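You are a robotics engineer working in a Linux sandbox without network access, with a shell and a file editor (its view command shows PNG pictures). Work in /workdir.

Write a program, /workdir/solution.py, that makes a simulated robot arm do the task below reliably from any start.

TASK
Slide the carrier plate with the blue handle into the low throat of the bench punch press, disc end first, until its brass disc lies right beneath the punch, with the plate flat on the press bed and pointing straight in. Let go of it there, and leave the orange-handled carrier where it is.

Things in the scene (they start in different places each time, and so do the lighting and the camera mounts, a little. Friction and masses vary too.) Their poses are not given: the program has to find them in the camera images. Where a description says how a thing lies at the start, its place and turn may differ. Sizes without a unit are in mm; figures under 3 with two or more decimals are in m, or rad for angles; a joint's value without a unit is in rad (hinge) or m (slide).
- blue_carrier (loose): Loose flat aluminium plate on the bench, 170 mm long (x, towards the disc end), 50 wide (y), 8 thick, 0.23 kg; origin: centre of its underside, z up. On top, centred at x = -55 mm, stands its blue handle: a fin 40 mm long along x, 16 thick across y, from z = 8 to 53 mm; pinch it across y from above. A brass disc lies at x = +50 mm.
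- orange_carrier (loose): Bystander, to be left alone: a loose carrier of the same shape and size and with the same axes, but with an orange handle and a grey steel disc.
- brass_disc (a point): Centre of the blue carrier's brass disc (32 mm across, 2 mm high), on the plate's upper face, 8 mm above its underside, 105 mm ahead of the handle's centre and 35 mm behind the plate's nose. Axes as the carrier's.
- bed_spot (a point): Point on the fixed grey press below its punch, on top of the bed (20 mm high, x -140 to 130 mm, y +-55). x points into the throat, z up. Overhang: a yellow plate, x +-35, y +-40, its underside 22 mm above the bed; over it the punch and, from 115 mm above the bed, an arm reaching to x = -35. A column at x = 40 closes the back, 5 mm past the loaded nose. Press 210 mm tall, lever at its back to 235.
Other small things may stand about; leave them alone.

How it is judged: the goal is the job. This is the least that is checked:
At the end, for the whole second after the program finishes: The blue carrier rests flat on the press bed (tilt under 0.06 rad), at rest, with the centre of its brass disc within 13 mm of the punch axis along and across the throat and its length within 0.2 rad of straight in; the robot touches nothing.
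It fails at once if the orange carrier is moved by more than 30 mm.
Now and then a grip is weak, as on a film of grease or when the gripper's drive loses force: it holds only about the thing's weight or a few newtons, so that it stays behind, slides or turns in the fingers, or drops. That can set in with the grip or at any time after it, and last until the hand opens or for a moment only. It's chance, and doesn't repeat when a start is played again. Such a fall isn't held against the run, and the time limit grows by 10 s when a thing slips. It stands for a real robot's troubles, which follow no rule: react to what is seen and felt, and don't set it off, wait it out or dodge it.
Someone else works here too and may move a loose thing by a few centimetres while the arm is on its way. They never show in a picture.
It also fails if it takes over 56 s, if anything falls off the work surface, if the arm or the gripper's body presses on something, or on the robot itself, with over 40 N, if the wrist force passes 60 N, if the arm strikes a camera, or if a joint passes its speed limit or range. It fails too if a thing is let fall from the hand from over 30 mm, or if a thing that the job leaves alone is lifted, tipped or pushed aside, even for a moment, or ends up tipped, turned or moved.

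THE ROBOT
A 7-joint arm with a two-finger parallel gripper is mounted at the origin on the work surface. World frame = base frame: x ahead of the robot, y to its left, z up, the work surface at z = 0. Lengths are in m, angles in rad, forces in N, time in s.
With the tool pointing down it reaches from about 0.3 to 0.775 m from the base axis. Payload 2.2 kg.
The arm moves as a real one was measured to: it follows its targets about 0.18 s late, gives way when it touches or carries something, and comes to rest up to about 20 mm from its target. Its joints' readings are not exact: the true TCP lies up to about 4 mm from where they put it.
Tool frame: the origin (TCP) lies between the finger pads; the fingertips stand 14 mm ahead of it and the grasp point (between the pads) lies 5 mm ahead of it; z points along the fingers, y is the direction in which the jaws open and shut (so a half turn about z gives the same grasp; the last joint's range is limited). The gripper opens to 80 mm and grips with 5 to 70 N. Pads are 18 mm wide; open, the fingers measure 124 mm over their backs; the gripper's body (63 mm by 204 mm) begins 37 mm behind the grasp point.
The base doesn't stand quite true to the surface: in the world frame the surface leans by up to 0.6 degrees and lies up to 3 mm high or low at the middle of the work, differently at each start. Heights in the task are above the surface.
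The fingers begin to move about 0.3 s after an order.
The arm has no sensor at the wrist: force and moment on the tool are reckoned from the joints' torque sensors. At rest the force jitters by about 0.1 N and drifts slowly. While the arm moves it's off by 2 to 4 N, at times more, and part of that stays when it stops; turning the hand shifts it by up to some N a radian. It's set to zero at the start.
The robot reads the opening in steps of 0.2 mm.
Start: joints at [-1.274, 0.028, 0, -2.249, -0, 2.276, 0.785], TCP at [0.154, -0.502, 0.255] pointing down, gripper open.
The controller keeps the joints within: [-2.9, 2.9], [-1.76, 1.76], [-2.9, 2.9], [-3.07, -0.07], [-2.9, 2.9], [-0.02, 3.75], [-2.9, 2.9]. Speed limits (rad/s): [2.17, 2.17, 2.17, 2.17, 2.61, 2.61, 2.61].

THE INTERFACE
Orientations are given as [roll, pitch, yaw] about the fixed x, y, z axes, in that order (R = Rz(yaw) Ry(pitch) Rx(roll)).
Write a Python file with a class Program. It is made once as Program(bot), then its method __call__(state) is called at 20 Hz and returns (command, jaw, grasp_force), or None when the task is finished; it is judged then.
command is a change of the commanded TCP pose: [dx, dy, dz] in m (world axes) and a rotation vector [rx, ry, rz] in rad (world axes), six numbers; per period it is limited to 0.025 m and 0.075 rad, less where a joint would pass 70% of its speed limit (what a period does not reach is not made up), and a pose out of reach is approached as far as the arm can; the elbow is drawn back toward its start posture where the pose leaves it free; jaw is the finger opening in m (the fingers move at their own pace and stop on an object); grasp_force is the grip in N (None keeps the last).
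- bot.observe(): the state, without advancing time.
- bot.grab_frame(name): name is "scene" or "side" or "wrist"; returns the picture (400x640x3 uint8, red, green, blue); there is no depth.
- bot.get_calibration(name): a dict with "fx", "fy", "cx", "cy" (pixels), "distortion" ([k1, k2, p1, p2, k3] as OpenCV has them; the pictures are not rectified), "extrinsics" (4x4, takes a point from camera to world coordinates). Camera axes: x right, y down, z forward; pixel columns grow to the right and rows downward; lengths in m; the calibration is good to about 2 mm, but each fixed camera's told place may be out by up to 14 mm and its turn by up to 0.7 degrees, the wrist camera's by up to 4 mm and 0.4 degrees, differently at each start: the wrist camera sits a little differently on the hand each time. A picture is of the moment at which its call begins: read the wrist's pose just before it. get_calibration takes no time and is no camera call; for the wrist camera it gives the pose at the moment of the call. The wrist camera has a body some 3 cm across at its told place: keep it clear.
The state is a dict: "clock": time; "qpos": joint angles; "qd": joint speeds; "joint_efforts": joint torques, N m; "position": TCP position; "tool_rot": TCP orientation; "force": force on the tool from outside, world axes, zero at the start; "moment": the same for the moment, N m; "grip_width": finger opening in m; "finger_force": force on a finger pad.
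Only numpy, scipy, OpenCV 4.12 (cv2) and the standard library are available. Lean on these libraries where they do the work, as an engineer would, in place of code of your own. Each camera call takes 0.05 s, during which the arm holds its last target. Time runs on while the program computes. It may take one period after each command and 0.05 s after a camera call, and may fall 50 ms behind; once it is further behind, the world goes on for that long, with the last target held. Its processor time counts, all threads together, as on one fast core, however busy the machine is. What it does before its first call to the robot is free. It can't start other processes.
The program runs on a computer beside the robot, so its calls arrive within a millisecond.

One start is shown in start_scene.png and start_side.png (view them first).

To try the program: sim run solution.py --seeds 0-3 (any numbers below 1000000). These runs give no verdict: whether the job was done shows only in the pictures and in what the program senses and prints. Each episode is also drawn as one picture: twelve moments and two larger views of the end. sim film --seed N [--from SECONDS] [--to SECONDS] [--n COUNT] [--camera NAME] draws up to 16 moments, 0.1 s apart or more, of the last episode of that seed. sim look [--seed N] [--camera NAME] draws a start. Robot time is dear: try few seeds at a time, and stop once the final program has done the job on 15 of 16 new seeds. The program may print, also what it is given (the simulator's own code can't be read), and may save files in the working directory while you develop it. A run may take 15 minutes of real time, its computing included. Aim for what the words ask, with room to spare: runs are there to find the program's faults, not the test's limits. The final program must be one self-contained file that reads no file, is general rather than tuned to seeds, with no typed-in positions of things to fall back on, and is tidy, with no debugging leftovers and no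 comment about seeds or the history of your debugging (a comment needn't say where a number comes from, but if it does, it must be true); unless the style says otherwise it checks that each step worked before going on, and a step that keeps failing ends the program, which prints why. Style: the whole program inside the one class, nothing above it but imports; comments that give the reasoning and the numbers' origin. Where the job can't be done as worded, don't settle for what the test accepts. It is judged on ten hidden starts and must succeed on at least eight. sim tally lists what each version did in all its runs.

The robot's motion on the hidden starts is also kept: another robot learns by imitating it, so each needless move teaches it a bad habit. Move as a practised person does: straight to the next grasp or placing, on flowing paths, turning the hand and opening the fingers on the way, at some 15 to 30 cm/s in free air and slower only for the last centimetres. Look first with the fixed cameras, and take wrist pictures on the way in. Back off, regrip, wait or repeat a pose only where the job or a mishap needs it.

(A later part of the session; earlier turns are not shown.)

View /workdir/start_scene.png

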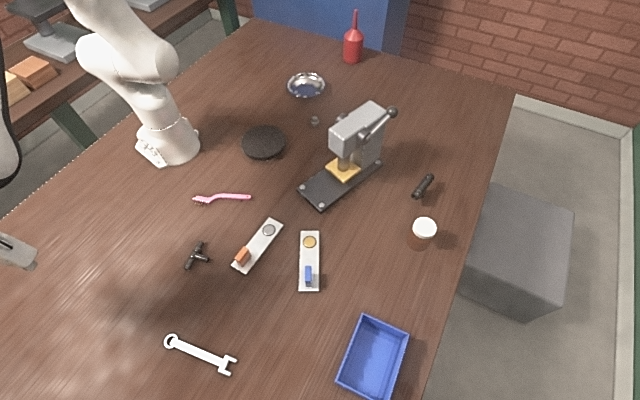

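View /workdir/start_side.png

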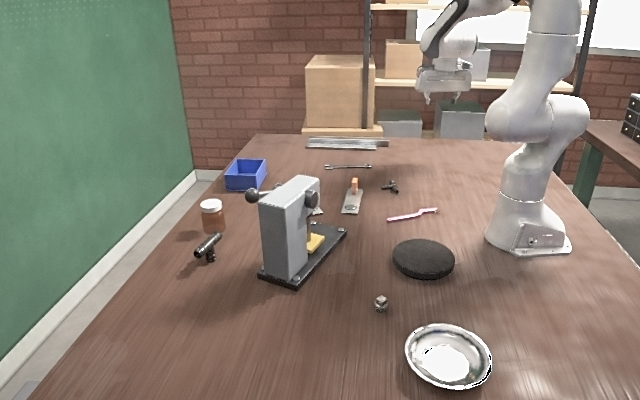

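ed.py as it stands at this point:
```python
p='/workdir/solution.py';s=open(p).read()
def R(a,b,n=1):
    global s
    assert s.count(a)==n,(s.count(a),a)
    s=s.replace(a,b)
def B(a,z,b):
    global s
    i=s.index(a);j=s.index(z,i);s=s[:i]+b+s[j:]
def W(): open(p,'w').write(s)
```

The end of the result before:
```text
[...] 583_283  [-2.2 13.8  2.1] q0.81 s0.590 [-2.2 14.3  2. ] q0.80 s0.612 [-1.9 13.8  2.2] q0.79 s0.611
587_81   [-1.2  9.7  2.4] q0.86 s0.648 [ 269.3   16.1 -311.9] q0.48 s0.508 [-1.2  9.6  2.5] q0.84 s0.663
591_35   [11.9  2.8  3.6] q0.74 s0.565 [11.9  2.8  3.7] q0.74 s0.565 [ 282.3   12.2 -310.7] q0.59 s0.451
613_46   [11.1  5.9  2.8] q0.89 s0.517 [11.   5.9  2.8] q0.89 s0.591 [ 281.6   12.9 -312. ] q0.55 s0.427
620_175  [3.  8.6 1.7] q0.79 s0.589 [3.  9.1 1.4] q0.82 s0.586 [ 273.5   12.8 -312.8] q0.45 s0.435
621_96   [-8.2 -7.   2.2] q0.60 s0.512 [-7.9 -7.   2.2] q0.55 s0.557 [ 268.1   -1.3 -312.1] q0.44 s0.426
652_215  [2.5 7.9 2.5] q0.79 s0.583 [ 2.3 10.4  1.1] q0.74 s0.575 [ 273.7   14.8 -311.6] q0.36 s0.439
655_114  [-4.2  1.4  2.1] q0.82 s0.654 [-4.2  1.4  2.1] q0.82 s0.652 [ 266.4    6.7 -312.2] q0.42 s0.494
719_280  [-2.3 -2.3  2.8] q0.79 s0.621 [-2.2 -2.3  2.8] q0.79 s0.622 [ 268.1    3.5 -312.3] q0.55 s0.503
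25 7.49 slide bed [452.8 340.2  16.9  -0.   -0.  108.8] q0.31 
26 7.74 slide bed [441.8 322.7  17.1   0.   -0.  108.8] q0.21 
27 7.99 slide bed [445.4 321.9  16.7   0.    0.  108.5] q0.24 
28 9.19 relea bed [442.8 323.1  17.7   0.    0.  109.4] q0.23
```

```bash
cd /workdir && cat > t12.py <<'E'
import pickle,glob,numpy as np,solution,cv2
np.set_printoptions(precision=1,suppress=True,linewidth=220)
s=solution.Program(None);K=np.array([1000]*3+[100]*3)
bed,yellow,arm=s.PRESS_BOXES[:3]
M={'full':s.press_model,'bed':dict(s.press_model,edges=s.box_edges(bed,.005)),'top':dict(s.press_model,edges=np.vstack([s.box_edges(bed,.005,True),s.box_edges(yellow,.005)]))}
for f in sorted(glob.glob('data/r_*.pkl')):
    log,views,fits=pickle.load(open(f,'rb'))
    k,n,p0,cov,p,q,ph=[x for x in fits if x[1]=='bed'][-1]
    if '489_187' in f: p=pickle.load(open('data/true112.p','rb'))
    v=dict(views[k],colour=s.colours(views[k]['image']))
    T,q=s.fit(v,s.bed_model,p,cov,[.02,.02,.005,.02,.02,.1],s.grid())
    T,q=s.fit(v,s.bed_model,T,cov,[.02,.02,.005,.02,.02,.1],s.grid())
    v=dict(views[0],colour=s.colours(views[0]['image']))
    P=max([x for x in fits if x[0]==0 and x[1]=='press'],key=lambda x:s.search(v,s.press_model,x[4],(),s.grid())[1])[4]
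    L=[]
    for m in M.values():
        Q=P
        for _ in range(3): Q,qq=s.fit(v,m,Q,(),[.02,.02,.002,.001,.001,.2],s.grid())
        L.append('%.1f(%.2f)'%(100*s.vector(np.linalg.inv(T)@Q)[5],qq))
    print(f[7:-4].ljust(8),'loose-vs-tight',(s.vector(np.linalg.inv(p)@T)*K),'%.2f'%q,*L, 'yaw %.2f'%s.vector(T)[5])
E
python3 t12.py
```

```text
325_349  loose-vs-tight [-0.2 -0.3  0.4 -1.3  0.1 -0.5] 0.80 3.0(0.79) 2.4(0.94) 2.6(0.68) yaw 1.37
354_144  loose-vs-tight [ 0.1  0.1 -0.2  0.9 -0.1  0.2] 0.93 2.4(0.82) 2.4(0.65) 2.3(0.73) yaw 1.01
409_45   loose-vs-tight [-0.3  0.5 -3.2  1.8  2.5  0.5] 0.53 2.4(0.89) 1.7(0.89) 1.0(0.85) yaw 1.56
423_149  loose-vs-tight [-0.3 -0.5  0.3 -1.7  0.4 -0.7] 0.89 4.9(0.80) 4.3(0.84) 4.7(0.91) yaw 1.25
428_178  loose-vs-tight [-0.4 -1.2  2.  -2.  -1.5 -1.5] 0.82 4.7(0.75) 4.5(0.82) 4.9(0.90) yaw 1.46
443_88   loose-vs-tight [-0.2 -0.7  2.3  0.3 -2.7 -0.9] 0.82 4.2(0.70) 4.2(0.78) 4.0(0.82) yaw 1.01
473_360  loose-vs-tight [-0.3 -0.3 -0.5 -0.5  1.  -0.4] 0.90 3.8(0.87) 3.8(0.88) 3.8(0.86) yaw 1.18
489_187  loose-vs-tight [-0.1 -0.3  1.5 -0.7 -1.5 -0.6] 0.67 2.2(0.74) 1.9(0.54) 1.7(0.79) yaw 0.99
491_191  loose-vs-tight [-0.1 -0.2 -0.3 -0.1  0.4 -0.2] 0.81 3.4(0.91) 2.7(0.79) 3.0(0.97) yaw 1.04
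500_265  loose-vs-tight [-0.1 -0.3  0.3 -0.3 -0.2 -0.3] 0.71 3.6(0.87) 3.3(0.83) 3.0(0.86) yaw 1.00
506_196  loose-vs-tight [ 0.2  0.5 -2.6  1.9  2.5  1. ] 0.86 0.2(0.82) 0.5(0.70) 0.9(0.90) yaw 1.05
542_161  loose-vs-tight [-0.3 -0.4 -1.7  0.7  2.2 -0.4] 0.87 4.4(0.86) 4.2(0.89) 4.2(0.79) yaw 1.25
557_246  loose-vs-tight [ 0.  -0.3 -0.3  0.1  0.4 -0.3] 0.63 3.5(0.79) 3.8(0.73) 3.5(0.83) yaw 1.56
566_169  loose-vs-tight [-0.3 -0.7 -1.4  0.9  2.  -0.8] 0.72 2.7(0.89) 2.4(0.88) 1.9(0.92) yaw 1.69
571_83   loose-vs-tight [ 0.2 -0.3 -2.6  0.5  2.1 -0.2] 0.85 3.3(0.72) 3.8(0.90) 3.6(0.76) yaw 1.23
583_283  loose-vs-tight [ 0.1 -0.  -1.   0.3  1.   0. ] 0.74 2.0(0.80) 1.7(0.87) 1.5(0.97) yaw 1.04
587_81   loose-vs-tight [-0.3 -1.8  4.   0.1 -3.6 -1.4] 0.75 3.8(0.86) 3.8(0.92) 3.8(0.83) yaw 1.04
591_35   loose-vs-tight [ 0.1 -0.1 -1.9  0.6  1.7 -0. ] 0.83 3.7(0.73) 3.1(0.68) 2.8(0.76) yaw 1.62
613_46   loose-vs-tight [-0.1 -0.2  0.2 -0.6 -0.  -0.3] 0.78 3.0(0.89) 2.5(0.79) 2.7(0.88) yaw 1.08
620_175  loose-vs-tight [ 0.  -0.1  0.4 -0.1 -0.3 -0.1] 0.85 1.4(0.82) 1.4(0.67) 1.5(0.92) yaw 1.15
621_96   loose-vs-tight [-0.1 -0.3 -0.6 -1.   0.8 -0.4] 0.77 2.7(0.58) 2.7(0.64) 2.8(0.71) yaw 1.11
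652_215  loose-vs-tight [-0.1 -0.1 -0.3 -0.4  0.4 -0.2] 0.88 2.7(0.88) 2.4(0.57) 2.0(0.84) yaw 0.99
655_114  loose-vs-tight [-0.6  0.8 -3.9  1.6  3.5  0.7] 0.70 1.6(0.82) 1.5(0.66) 1.4(0.76) yaw 1.18
719_280  loose-vs-tight [ 0.2 -0.1 -2.4  1.1  1.8 -0.1] 0.83 3.1(0.85) 2.5(0.85) 2.1(0.73) yaw 1.42
```

```bash
cd /workdir && cat > t13.py <<'E'
import pickle,glob,numpy as np,solution,cv2
np.set_printoptions(precision=1,suppress=True,linewidth=220)
s=solution.Program(None);K=np.array([1000]*3+[100]*3)
O=[]
for f in sorted(glob.glob('data/r_*.pkl')):
    log,views,fits=pickle.load(open(f,'rb'))
    P=max([x for x in fits if x[0]==0 and x[1]=='car'],key=lambda x:x[5])[4]
    W=[x for x in fits if x[0]>0 and x[1]=='car' and x[6]=='grasp' and x[5]>.6][:6]
    print(f[7:-4].ljust(8),np.array([100*s.vector(np.linalg.inv(x[4])@P)[5] for x in W]),'yaw %.2f'%s.vector(P)[5])
    k,n,p0,cov,p,q,ph=[x for x in fits if x[1]=='bed'][-1]
    if len(O)<4:
        v=views[k];o=v['image'][...,::-1].copy();o=cv2.resize(o,None,fx=1.5,fy=1.5,interpolation=cv2.INTER_CUBIC)
        for u in s.project(v,s.apply(p,s.press_model['edges'][:,:3])): cv2.circle(o,(int(u[0]*1.5+.25),int(u[1]*1.5+.25)),1,(0,0,255),-1)
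        O.append(o)
cv2.imwrite('m.png',np.vstack([np.hstack(O[:2]),np.hstack(O[2:])]))
E
python3 t13.py
```

View /workdir/m.png

```text
325_349  [2.1 2.1 1.9 2.1 2.1 1.9] yaw 0.83
354_144  [ 2.9  1.8  1.7  1.5  1.5 -2.9] yaw 0.05
409_45   [-0.4 -0.3 -0.2 -0.2 -0.2 -0.2] yaw 0.02
423_149  [3.  4.1 3.5 3.2 2.9 2.9] yaw 0.37
428_178  [   3.1    2.5 -312.3 -311.9 -311.4    2.2] yaw -2.08
443_88   [2.6 3.7] yaw -0.81
473_360  [3.3 3.3 3.4 3.5 3.3 3.3] yaw 1.17
489_187  [2.  2.1 5.2] yaw 1.93
491_191  [2.9 3.9 3.9 3.9 3.  2.8] yaw 0.94
500_265  [0.  2.7 3. ] yaw 1.03
506_196  [2.3 1.7 1.4 1.5] yaw 2.96
542_161  [3.9 3.8 3.8 4.7] yaw -1.55
557_246  [3.4 3.4 3.2 3.5] yaw 2.17
566_169  [2.3 2.6 2.5 2.5 2.5 2.6] yaw 1.76
571_83   [3.7 3.2 3.1 3.2 3.2] yaw 2.94
583_283  [1.7 1.1 1.9 1.9 1.9 2.1] yaw 1.40
587_81   [2.1 1.9 2.1 1.9 2.1 2.2] yaw 2.56
591_35   [-310.6 -310.7    3.4    3.5    3.5] yaw -1.75
613_46   [-0.4 -0.9 -0.8 -0.6 -0.6 -0.6] yaw 2.51
620_175  [ 1.4  1.7 90.  89.5] yaw -1.39
621_96   [2.1 2.1 2.5 2.8 2.9 3.3] yaw 2.45
652_215  [2.8 2.3 2.7 2.9 2.8 2.8] yaw 2.95
655_114  [2.3 2.5 2.9 3.2 3.2 3.5] yaw 1.69
719_280  [2.6 2.8 2.8 3.1 3.1 3.2] yaw 2.84
```

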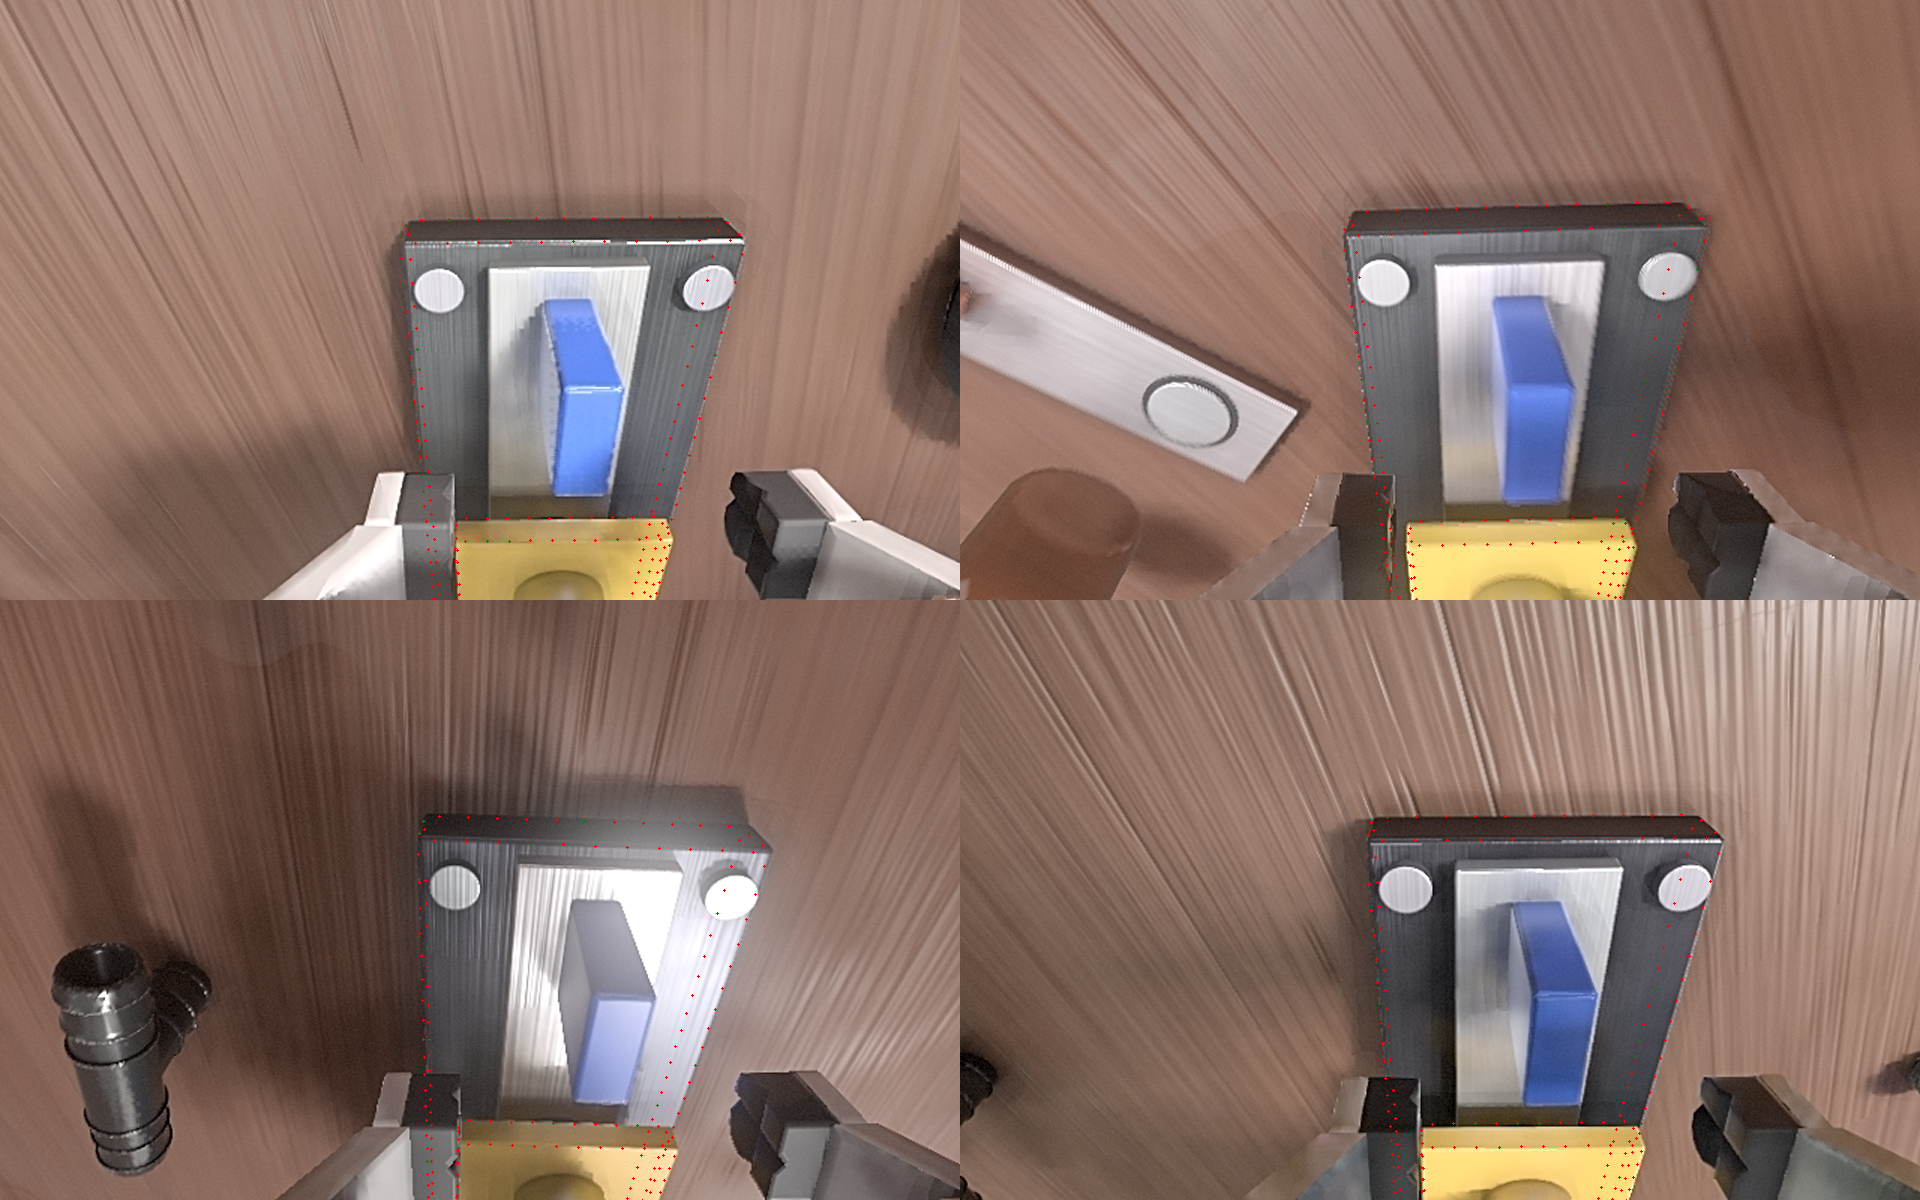

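```bash
cd /workdir && cp solution.py v100.py && cat > t14.py <<'E'
import pickle,glob,numpy as np,solution,cv2,time
np.set_printoptions(precision=1,suppress=True,linewidth=220)
s=solution.Program(None);K=np.array([1000]*3+[100]*3);rng=np.random.default_rng(0)
def old(v,p,cov): return s.fit(v,s.bed_model,p,cov,[0.02,0.02,0.003,0.003,0.003,0.015],s.grid(x=(.03,41),y=(.03,41)))
def mk(tilt,ys,yaw=(.1,5),yy=(.015,15),z=.003):
    st=s.grid(x=(.032,31),y=yy,yaw=yaw)
    return lambda v,p,cov:s.best(s.fit(v,s.bed_model,p@s.pose([0,y,0]),cov,[0.02,0.02,z,tilt,tilt,0.04],st) for y in ys)
F={'old':old,'3':mk(.003,(-.025,0,.025)),'3t':mk(.01,(-.025,0,.025)),'3tt':mk(.02,(-.025,0,.025)),'1t':mk(.01,(0,),yy=(.036,35))}
R={n:[] for n in F};tm={n:0 for n in F}
for f in sorted(glob.glob('data/r_*.pkl')):
    log,views,fits=pickle.load(open(f,'rb'))
    B=[x for x in fits if x[1]=='bed']
    T=pickle.load(open('data/true112.p','rb')) if '489_187' in f else B[-1][4]
    T=s.level(T)
    for k,n,p0,cov,p,q,ph in B:
        v=dict(views[k],colour=s.colours(views[k]['image']))
        for _ in range(2):
            e=rng.uniform(-1,1,3)*[.025,.035,.09]
            P=T@s.pose([-.14,0,0])@s.pose([e[0],e[1],0],e[2])@s.pose([.14,0,0]);P[2,3]=p0[2,3]
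            for n,g in F.items():
                t=time.process_time();Q,q=g(v,P,cov);tm[n]+=time.process_time()-t
                E=s.vector(np.linalg.inv(T@s.pose([-.14,0,0]))@Q@s.pose([-.14,0,0]))
                R[n].append((q,np.hypot(*E[:2]),E[5],ph=='release_and_check'))
for n,r in R.items():
    r=np.array(r);ok=(r[:,1]<.007)&(abs(r[:,2])<.06)
    print(n,len(r),'ms %.0f'%(1000*tm[n]/len(r)),*['q>%.2f: %d ok %d bad;'%(t,(ok&(r[:,0]>t)).sum(),(~ok&(r[:,0]>t)).sum()) for t in (.35,.48,.65)],'final',(ok&(r[:,0]>.48)&(r[:,3]>0)).sum(),r[:,3].sum(),'yaw sd %.3f'%r[ok&(r[:,0]>.48),2].std())
    b=r[~ok&(r[:,0]>.55)];print('    ',[(round(x[0],2),round(x[1]*1000),round(x[2],2)) for x in b.tolist()][:14])
E
python3 t14.py
```

```text
old 660 ms 14 q>0.35: 244 ok 67 bad; q>0.48: 209 ok 24 bad; q>0.65: 131 ok 11 bad; final 30 48.0 yaw sd 0.019
     [(0.67, 3, 0.09), (0.71, 10, -0.0), (0.56, 7, -0.04), (0.73, 10, 0.02), (0.75, 10, 0.02), (0.81, 10, -0.01), (0.67, 19, -0.02), (0.56, 11, -0.01), (0.69, 8, -0.0), (0.58, 12, -0.03), (0.7, 7, 0.04), (0.71, 6, -0.08), (0.69, 9, 0.05), (0.65, 11, 0.06)]
3 660 ms 40 q>0.35: 457 ok 49 bad; q>0.48: 427 ok 26 bad; q>0.65: 335 ok 14 bad; final 43 48.0 yaw sd 0.010
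     [(0.55, 7, -0.01), (0.75, 10, 0.0), (0.75, 10, 0.0), (0.56, 11, -0.03), (0.73, 4, -0.07), (0.75, 9, 0.05), (0.86, 8, -0.01), (0.71, 8, 0.0), (0.77, 9, 0.01), (0.73, 10, -0.01), (0.79, 8, -0.01), (0.75, 8, -0.01), (0.56, 11, -0.01), (0.92, 11, -0.01)]
3t 660 ms 40 q>0.35: 464 ok 47 bad; q>0.48: 431 ok 27 bad; q>0.65: 345 ok 14 bad; final 43 48.0 yaw sd 0.010
     [(0.75, 10, 0.0), (0.75, 10, 0.0), (0.56, 11, -0.04), (0.67, 4, -0.07), (0.81, 9, 0.05), (0.86, 8, -0.01), (0.8, 10, 0.01), (0.74, 10, -0.01), (0.82, 8, 0.0), (0.75, 8, -0.01), (0.55, 11, -0.03), (0.56, 11, -0.01), (0.84, 7, 0.01), (0.92, 11, -0.01)]
3tt 660 ms 40 q>0.35: 465 ok 46 bad; q>0.48: 441 ok 26 bad; q>0.65: 356 ok 14 bad; final 44 48.0 yaw sd 0.011
     [(0.75, 10, -0.0), (0.75, 10, 0.01), (0.56, 13, -0.02), (0.72, 4, -0.07), (0.82, 9, 0.05), (0.86, 8, -0.01), (0.76, 10, 0.0), (0.84, 9, -0.01), (0.66, 8, -0.01), (0.68, 8, -0.01), (0.88, 8, 0.01), (0.83, 11, -0.01), (0.92, 11, -0.01), (0.64, 8, -0.0)]
1t 660 ms 20 q>0.35: 348 ok 54 bad; q>0.48: 321 ok 21 bad; q>0.65: 236 ok 10 bad; final 36 48.0 yaw sd 0.011
     [(0.75, 10, 0.0), (0.56, 11, -0.04), (0.9, 7, -0.02), (0.82, 8, 0.05), (0.86, 8, -0.01), (0.78, 10, 0.01), (0.58, 8, -0.01), (0.75, 9, -0.01), (0.84, 7, 0.01), (0.92, 11, -0.01), (0.56, 13, -0.01), (0.61, 14, -0.01), (0.68, 9, -0.0), (0.84, 7, -0.01)]
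```

```bash
cd /workdir && cat > e1.py <<'E'
from ed import *
R("self.fallen = False           # it may lie anywhere near, and tilted","self.astray = False           # it may lie anywhere near, turned and tilted")
R("""        self.carrier_start = self.carrier
        self.press_yaw = self.vector(self.press)[5]
""","""        self.carrier_start, self.astray = self.carrier, carrier_fit < self.GOOD_FIT
""")
R("else self.wound(self.press_yaw, self.press)","else self.press_heading()")
R("yaw = self.wound(self.press_yaw, self.press)","yaw = self.press_heading()")
R("""    def hand_goal(self,""","""    def press_heading(self):
        return self.wound(self.vector(self.press)[5], self.press)

    def hand_goal(self,""")
R("""                lost = self.fallen or now - max(began, self.carrier_seen) > 5
                rise, back = max(rise, 0.16 if lost else 0.10), 0.04 * lost
""","""                self.astray = self.astray or now - max(began, self.carrier_seen) > 5
                rise, back = max(rise, 0.16 if self.astray else 0.10), 0.04 * self.astray
""")
R("self.fallen, self.misses","self.astray, self.misses")
R("self.carrier_seen, self.fallen","self.carrier_seen, self.astray",2)
R("        if self.fallen:\n","        if self.astray:\n")
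B("        fits = [self.fit(view, model, self.carrier, covers, [0.02","        pose, quality = self.best(fits)\n        if self.astray","""        # The leaning bench, the joints and the camera's mount together tilt it by up to 0.03 rad.
        fits = [self.fit(view, model, self.carrier, covers, [0.02, 0.02, 0.004, 0.01, 0.01, 0.1],
                         self.grid(x=(0.024, 21), y=(0.024, 21), yaw=(0.05, 5)))]
        if fits[0][1] < self.GOOD_FIT:
            # Someone has moved it, or it has fallen: search the whole picture. From close by its
            # two ends look alike, so keep within 1 rad of its heading as long as that is known.
            unknown = self.astray and self.state["clock"] - self.carrier_seen > 1.0
            near = self.vector(self.carrier)[5] + np.linspace(-1, 1, 9)
            fits.append(self.find(view, model, self.carrier[2, 3], covers, None if unknown else near))
""")
R("def find(self, view, model, height, covers=()):","def find(self, view, model, height, covers=(), headings=None):")
R("for yaw in np.arange(24) * np.pi / 12]","for yaw in (np.arange(24) * np.pi / 12 if headings is None else headings)]")
B("        # One corner says little about height","        if quality < 0.35:","""        # One corner says little about height, so that is held near the bench's as measured.
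        start = self.pose([*self.press[:2, 3], self.bench_z + self.BED_HEIGHT], self.vector(self.press)[5])
        covers, fits = self.covers(view, (self.carrier, self.CARRIER_BOXES)), []
        # The fixed camera can be out by 35 mm and 0.1 rad. Over that range the carrier hides
        # quite different edges, so if the first fit is poor, start afresh from either side.
        for across in (0.0, -0.025, 0.025):
            fits.append(self.fit(view, self.bed_model, start @ self.pose([0, across, 0]), covers,
                                 [0.02, 0.02, 0.003, 0.01, 0.01, 0.04],
                                 self.grid(x=(0.032, 31), y=(0.015, 15), yaw=(0.1, 5))))
            if fits[0][1] > 0.65:
                break
        pose, quality = self.best(fits)
""")
W()
E
python3 e1.py; grep -n "fallen\|press_yaw" solution.py
cat > t15.py <<'E'
import pickle,glob,numpy as np,solution,v100,cv2,time
np.set_printoptions(precision=1,suppress=True,linewidth=220)
K=np.array([1000]*3+[100]*3);rng=np.random.default_rng(0)
for f in sorted(glob.glob('data/r_*.pkl')):
    log,views,fits=pickle.load(open(f,'rb'));out=[]
    V=lambda k:dict(views[k],colour=solution.Program.colours(views[k]['image']))
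    B=[x for x in fits if x[1]=='bed']
    T=pickle.load(open('data/true112.p','rb')) if '489_187' in f else B[-1][4]
    first=min(x[0] for x in fits if x[6]=='carry')
    G=sorted({x[0] for x in fits if x[6]=='grasp' and x[0]<first-1})
    for M in (v100,solution):
        s=M.Program(None);s.press=s.level(T);s.carrier=s.best([x[4:6] for x in fits if x[0]==0 and x[1]=='car'])[0];Q=[];tl=[]
        of=s.fit
        def fit(*a):
            r=of(*a);cur.append(r);return r
        s.fit=fit
        for k in G:
            cur=[];s.state={'clock':views[k]['t']};ok=s.locate_lying(V(k));b=s.best(cur);Q.append(b[1]);tl.append(s.tilt(b[0])*ok)
        out.append('ok %d/%d q %.2f tilt %.3f %s'%((np.array(Q)>.48).sum(),len(Q),np.median(Q),max(tl),(s.vector(s.carrier)*K)[[0,1,2,5]]))
        k=B[-1][0];x=[x for x in fits if x[0]==k and x[1]=='car'][0];s.carrier=x[2];cur=[];s.locate_lying(V(k));b=s.best(cur);out.append('fin q%.2f t%.3f |'%(b[1],s.tilt(b[0])))
    print(f[7:-4].ljust(8),*out)
E
python3 t15.py
cat > t16.py <<'E'
import pickle,glob,numpy as np,solution,cv2,time
s=solution.Program(None);rng=np.random.default_rng(0)
for f in sorted(glob.glob('data/r_*.pkl')):
    log,views,fits=pickle.load(open(f,'rb'));out=[]
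    B=[x for x in fits if x[1]=='bed'];F=s.pose([-.14,0,0])
    T=s.level(pickle.load(open('data/true112.p','rb')) if '489_187' in f else B[-1][4])
    for _ in range(2):
        e=rng.uniform(-1,1,3)*[.025,.035,.09];s.press=T@F@s.pose([e[0],e[1],0],e[2])@np.linalg.inv(F);s.press_seen=False;s.last_bed_fit=None;L=[]
        for k,n,p0,cov,p,q,ph in B:
            s.bench_z=p0[2,3]-.02;s.carrier=cov[1][0]
            s.locate_press(dict(views[k],colour=s.colours(views[k]['image'])),.48 if ph[0]=='r' else .65)
            E=s.vector(np.linalg.inv(T)@s.press);L.append(('|' if ph[0]=='s' and not any('|' in l for l in L) else '')+('%d'%(1000*np.hypot(*E[:2])) if s.press_seen else '.'))
        print(f[7:-4].ljust(8),*L)
E
python3 t16.py
```

```text
555:            # Someone has moved it, or it has fallen: search the whole picture. From close by its
325_349  ok 9/9 q 0.71 tilt 0.002 [ 302.1 -332.    41.3   81.7] fin q0.57 t0.001 | ok 9/9 q 0.71 tilt 0.007 [ 302.1 -332.    41.2   81.7] fin q0.57 t0.003 |
354_144  ok 10/11 q 0.59 tilt 0.003 [ 356.4 -146.1   37.1    3.1] fin q0.62 t0.000 | ok 11/11 q 0.63 tilt 0.018 [ 356.3 -146.2   37.1    2.9] fin q0.62 t0.001 |
409_45   ok 8/8 q 0.66 tilt 0.002 [399.6 -58.9  39.9   2.5] fin q0.53 t0.001 | ok 8/8 q 0.65 tilt 0.009 [399.7 -59.   40.    2.5] fin q0.58 t0.007 |
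423_149  ok 9/10 q 0.67 tilt 0.002 [ 425.4 -150.6   45.    34.1] fin q0.60 t0.001 | ok 9/10 q 0.66 tilt 0.009 [ 425.4 -150.6   45.1   34.1] fin q0.60 t0.003 |
428_178  ok 19/26 q 0.52 tilt 0.003 [ 439.9 -185.4   40.8 -210.5] fin q0.66 t0.001 | ok 23/26 q 0.53 tilt 0.024 [ 439.7 -185.3   41.1 -210.4] fin q0.66 t0.005 |
443_88   ok 6/6 q 0.54 tilt 0.001 [453.9 -95.   37.7 -83.9] fin q0.62 t0.001 | ok 6/6 q 0.51 tilt 0.018 [453.9 -95.5  36.8 -83.9] fin q0.65 t0.006 |
473_360  ok 8/8 q 0.72 tilt 0.002 [ 467.9 -356.7   32.5  113.2] fin q0.64 t0.001 | ok 8/8 q 0.73 tilt 0.011 [ 468.1 -356.8   32.6  113.2] fin q0.64 t0.005 |
489_187  ok 4/11 q 0.44 tilt 0.003 [ 473.5 -183.4   36.4  190.7] fin q0.76 t0.001 | ok 7/11 q 0.51 tilt 0.019 [ 473.7 -183.4   36.8  190.8] fin q0.73 t0.007 |
491_191  ok 10/10 q 0.72 tilt 0.002 [ 513.8 -177.    42.4   91.8] fin q0.62 t0.001 | ok 10/10 q 0.74 tilt 0.007 [ 514.  -177.1   42.5   91.8] fin q0.62 t0.003 |
500_265  ok 8/9 q 0.57 tilt 0.002 [ 507.9 -252.1   35.3  100.4] fin q0.72 t0.001 | ok 8/9 q 0.57 tilt 0.008 [ 507.9 -252.2   35.2  100.4] fin q0.72 t0.005 |
506_196  ok 6/7 q 0.62 tilt 0.002 [ 509.7 -202.2   43.7  294.6] fin q0.72 t0.002 | ok 7/7 q 0.74 tilt 0.022 [ 510.1 -200.    42.7  294.6] fin q0.72 t0.009 |
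542_161  ok 4/5 q 0.61 tilt 0.002 [ 538.5 -164.4   41.6 -158.9] fin q0.72 t0.002 | ok 5/5 q 0.65 tilt 0.017 [ 538.1 -164.6   41.  -159. ] fin q0.69 t0.007 |
557_246  ok 7/7 q 0.61 tilt 0.001 [ 550.6 -229.7   40.   213.7] fin q0.64 t0.001 | ok 6/7 q 0.55 tilt 0.017 [ 551.  -229.3   39.7  213.7] fin q0.64 t0.012 |
566_169  ok 8/8 q 0.77 tilt 0.003 [ 559.5 -167.5   39.2  173.4] fin q0.69 t0.002 | ok 8/8 q 0.75 tilt 0.014 [ 559.8 -167.4   38.7  173.3] fin q0.60 t0.008 |
571_83   ok 7/7 q 0.71 tilt 0.002 [582.1 -97.5  45.3 291. ] fin q0.77 t0.001 | ok 7/7 q 0.71 tilt 0.019 [582.1 -97.1  44.9 291. ] fin q0.77 t0.006 |
583_283  ok 8/8 q 0.68 tilt 0.003 [ 594.2 -286.9   38.4  137.4] fin q0.64 t0.001 | ok 8/8 q 0.67 tilt 0.015 [ 594.5 -286.9   38.5  137.4] fin q0.64 t0.004 |
587_81   ok 7/7 q 0.68 tilt 0.002 [ 607.6 -101.7   37.9  253.4] fin q0.56 t0.001 | ok 7/7 q 0.71 tilt 0.015 [ 607.8 -101.2   37.7  253.4] fin q0.65 t0.007 |
591_35   ok 6/6 q 0.62 tilt 0.003 [ 600.   -52.7   41.8 -178.7] fin q0.75 t0.001 | ok 6/6 q 0.67 tilt 0.024 [ 599.8  -52.8   40.5 -179. ] fin q0.75 t0.006 |
613_46   ok 7/7 q 0.70 tilt 0.003 [607.9 -57.4  37.2 251.3] fin q0.72 t0.000 | ok 7/7 q 0.70 tilt 0.017 [607.9 -56.8  36.6 251.3] fin q0.72 t0.002 |
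620_175  ok 5/5 q 0.57 tilt 0.003 [ 627.9 -183.3   43.  -141.1] fin q0.77 t0.001 | ok 5/5 q 0.57 tilt 0.015 [ 627.9 -183.5   41.7 -141.3] fin q0.71 t0.006 |
621_96   ok 7/7 q 0.72 tilt 0.003 [617.  -96.7  42.6 241.9] fin q0.69 t0.001 | ok 7/7 q 0.68 tilt 0.016 [617.2 -96.4  42.7 241.9] fin q0.72 t0.007 |
652_215  ok 6/6 q 0.75 tilt 0.002 [ 653.9 -222.9   43.6  292.3] fin q0.58 t0.001 | ok 6/6 q 0.76 tilt 0.014 [ 653.9 -222.5   43.3  292.3] fin q0.59 t0.004 |
655_114  ok 7/7 q 0.79 tilt 0.002 [ 639.2 -142.4   37.5  165.4] fin q0.61 t0.001 | ok 7/7 q 0.79 tilt 0.019 [ 640.  -142.2   37.6  165.5] fin q0.67 t0.011 |
719_280  ok 7/7 q 0.72 tilt 0.002 [ 705.5 -264.9   38.9  280.3] fin q0.67 t0.000 | ok 7/7 q 0.71 tilt 0.011 [ 705.5 -264.6   38.7  280.2] fin q0.69 t0.004 |
325_349  . . . |5 5 1 1 0 0
325_349  . . . |3 3 1 1 0 0
354_144  . . 0 |1 1 1 3 2 0
354_144  . . 2 |1 1 1 1 2 0
409_45   . . . . . . . 14 14 7 6 6 5 5 |5 5 5 0 1 0 0
409_45   . . . . . . . 14 14 7 6 6 5 5 |5 7 7 0 1 0 0
423_149  . . 1 |0 0 1 0 0 0
423_149  . . . |4 0 1 0 0 0
428_178  . . . . . . . 11 11 1 2 1 4 1 2 |4 1 1 1 1
428_178  . . . . . . . . 9 1 2 1 4 1 2 |4 1 1 1 1
443_88   . . . . . . . . . . . . . . 6 6 6 5 5 4 4 |2 5 4 2 0
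443_88   . . . . . . . . . . . . . 10 10 6 3 4 5 4 4 |2 2 2 2 0
473_360  . . . 6 4 |2 2 8 8 3 3 5 8 1 0 0 0
473_360  . 6 5 7 4 |2 2 8 8 3 3 5 8 1 0 0 0
489_187  . . . . |. . . 3 1 0
489_187  . . . . |. . . 3 2 0
491_191  . . 4 2 |4 3 2 1 0
491_191  . . 4 2 |4 3 2 1 0
500_265  . . . |3 3 2 3 3 2 0
500_265  . . . |. 28 6 6 3 2 0
506_196  . 5 3 1 |2 3 1 1 0 0
506_196  . 4 3 1 |2 3 1 1 0 0
542_161  . . . . . . 11 9 7 6 5 4 3 3 4 2 |1 4 1 0 0 0
542_161  . . . . . . 11 9 7 6 5 4 3 3 4 2 |1 4 1 0 0 0
557_246  . . 0 0 |3 2 1 1 0
557_246  4 4 0 0 |3 2 1 1 0
566_169  . . . |. . 1 0 0 0 0
566_169  . 1 4 |1 1 1 0 0 0 0
571_83   . . 5 5 4 3 2 1 1 1 |3 2 0 0 0 0
571_83   . 11 11 5 4 3 2 1 1 1 |3 2 0 0 0 0
583_283  . 1 3 2 |4 4 2 6 4 2 2 1 0
583_283  . . 21 21 |21 21 2 5 4 2 2 1 0
587_81   1 4 3 3 1 2 1 3 4 4 |6 2 1 0 0 0 0 1
587_81   . 4 3 3 1 2 1 3 4 4 |6 2 1 0 0 0 0 1
591_35   . . . . . 12 8 7 5 4 3 2 1 0 |0 1 1 0 0
591_35   . . . . . 11 8 7 5 4 3 2 1 0 |0 1 1 0 0
613_46   . 4 0 2 2 2 1 1 |1 4 1 1 0
613_46   . . 0 2 2 2 1 1 |1 4 1 1 0
620_175  . 2 4 3 2 |3 4 1 0 0
620_175  . 5 4 3 2 |3 4 1 0 0
621_96   . 10 8 5 4 2 2 2 |2 2 1 1 1 0
621_96   . 10 8 5 4 2 2 2 |2 2 1 1 1 0
652_215  1 0 0 0 0 2 2 1 |4 1 1 0 0
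652_215  2 0 0 0 0 2 2 1 |4 1 1 0 0
655_114  . . . |. . 0 0 0 0
655_114  . . . |11 11 1 0 0 0
719_280  . 3 4 4 4 3 2 1 |4 1 0 0 0 1
719_280  . 3 5 5 5 3 2 1 |4 1 0 0 0 1
```

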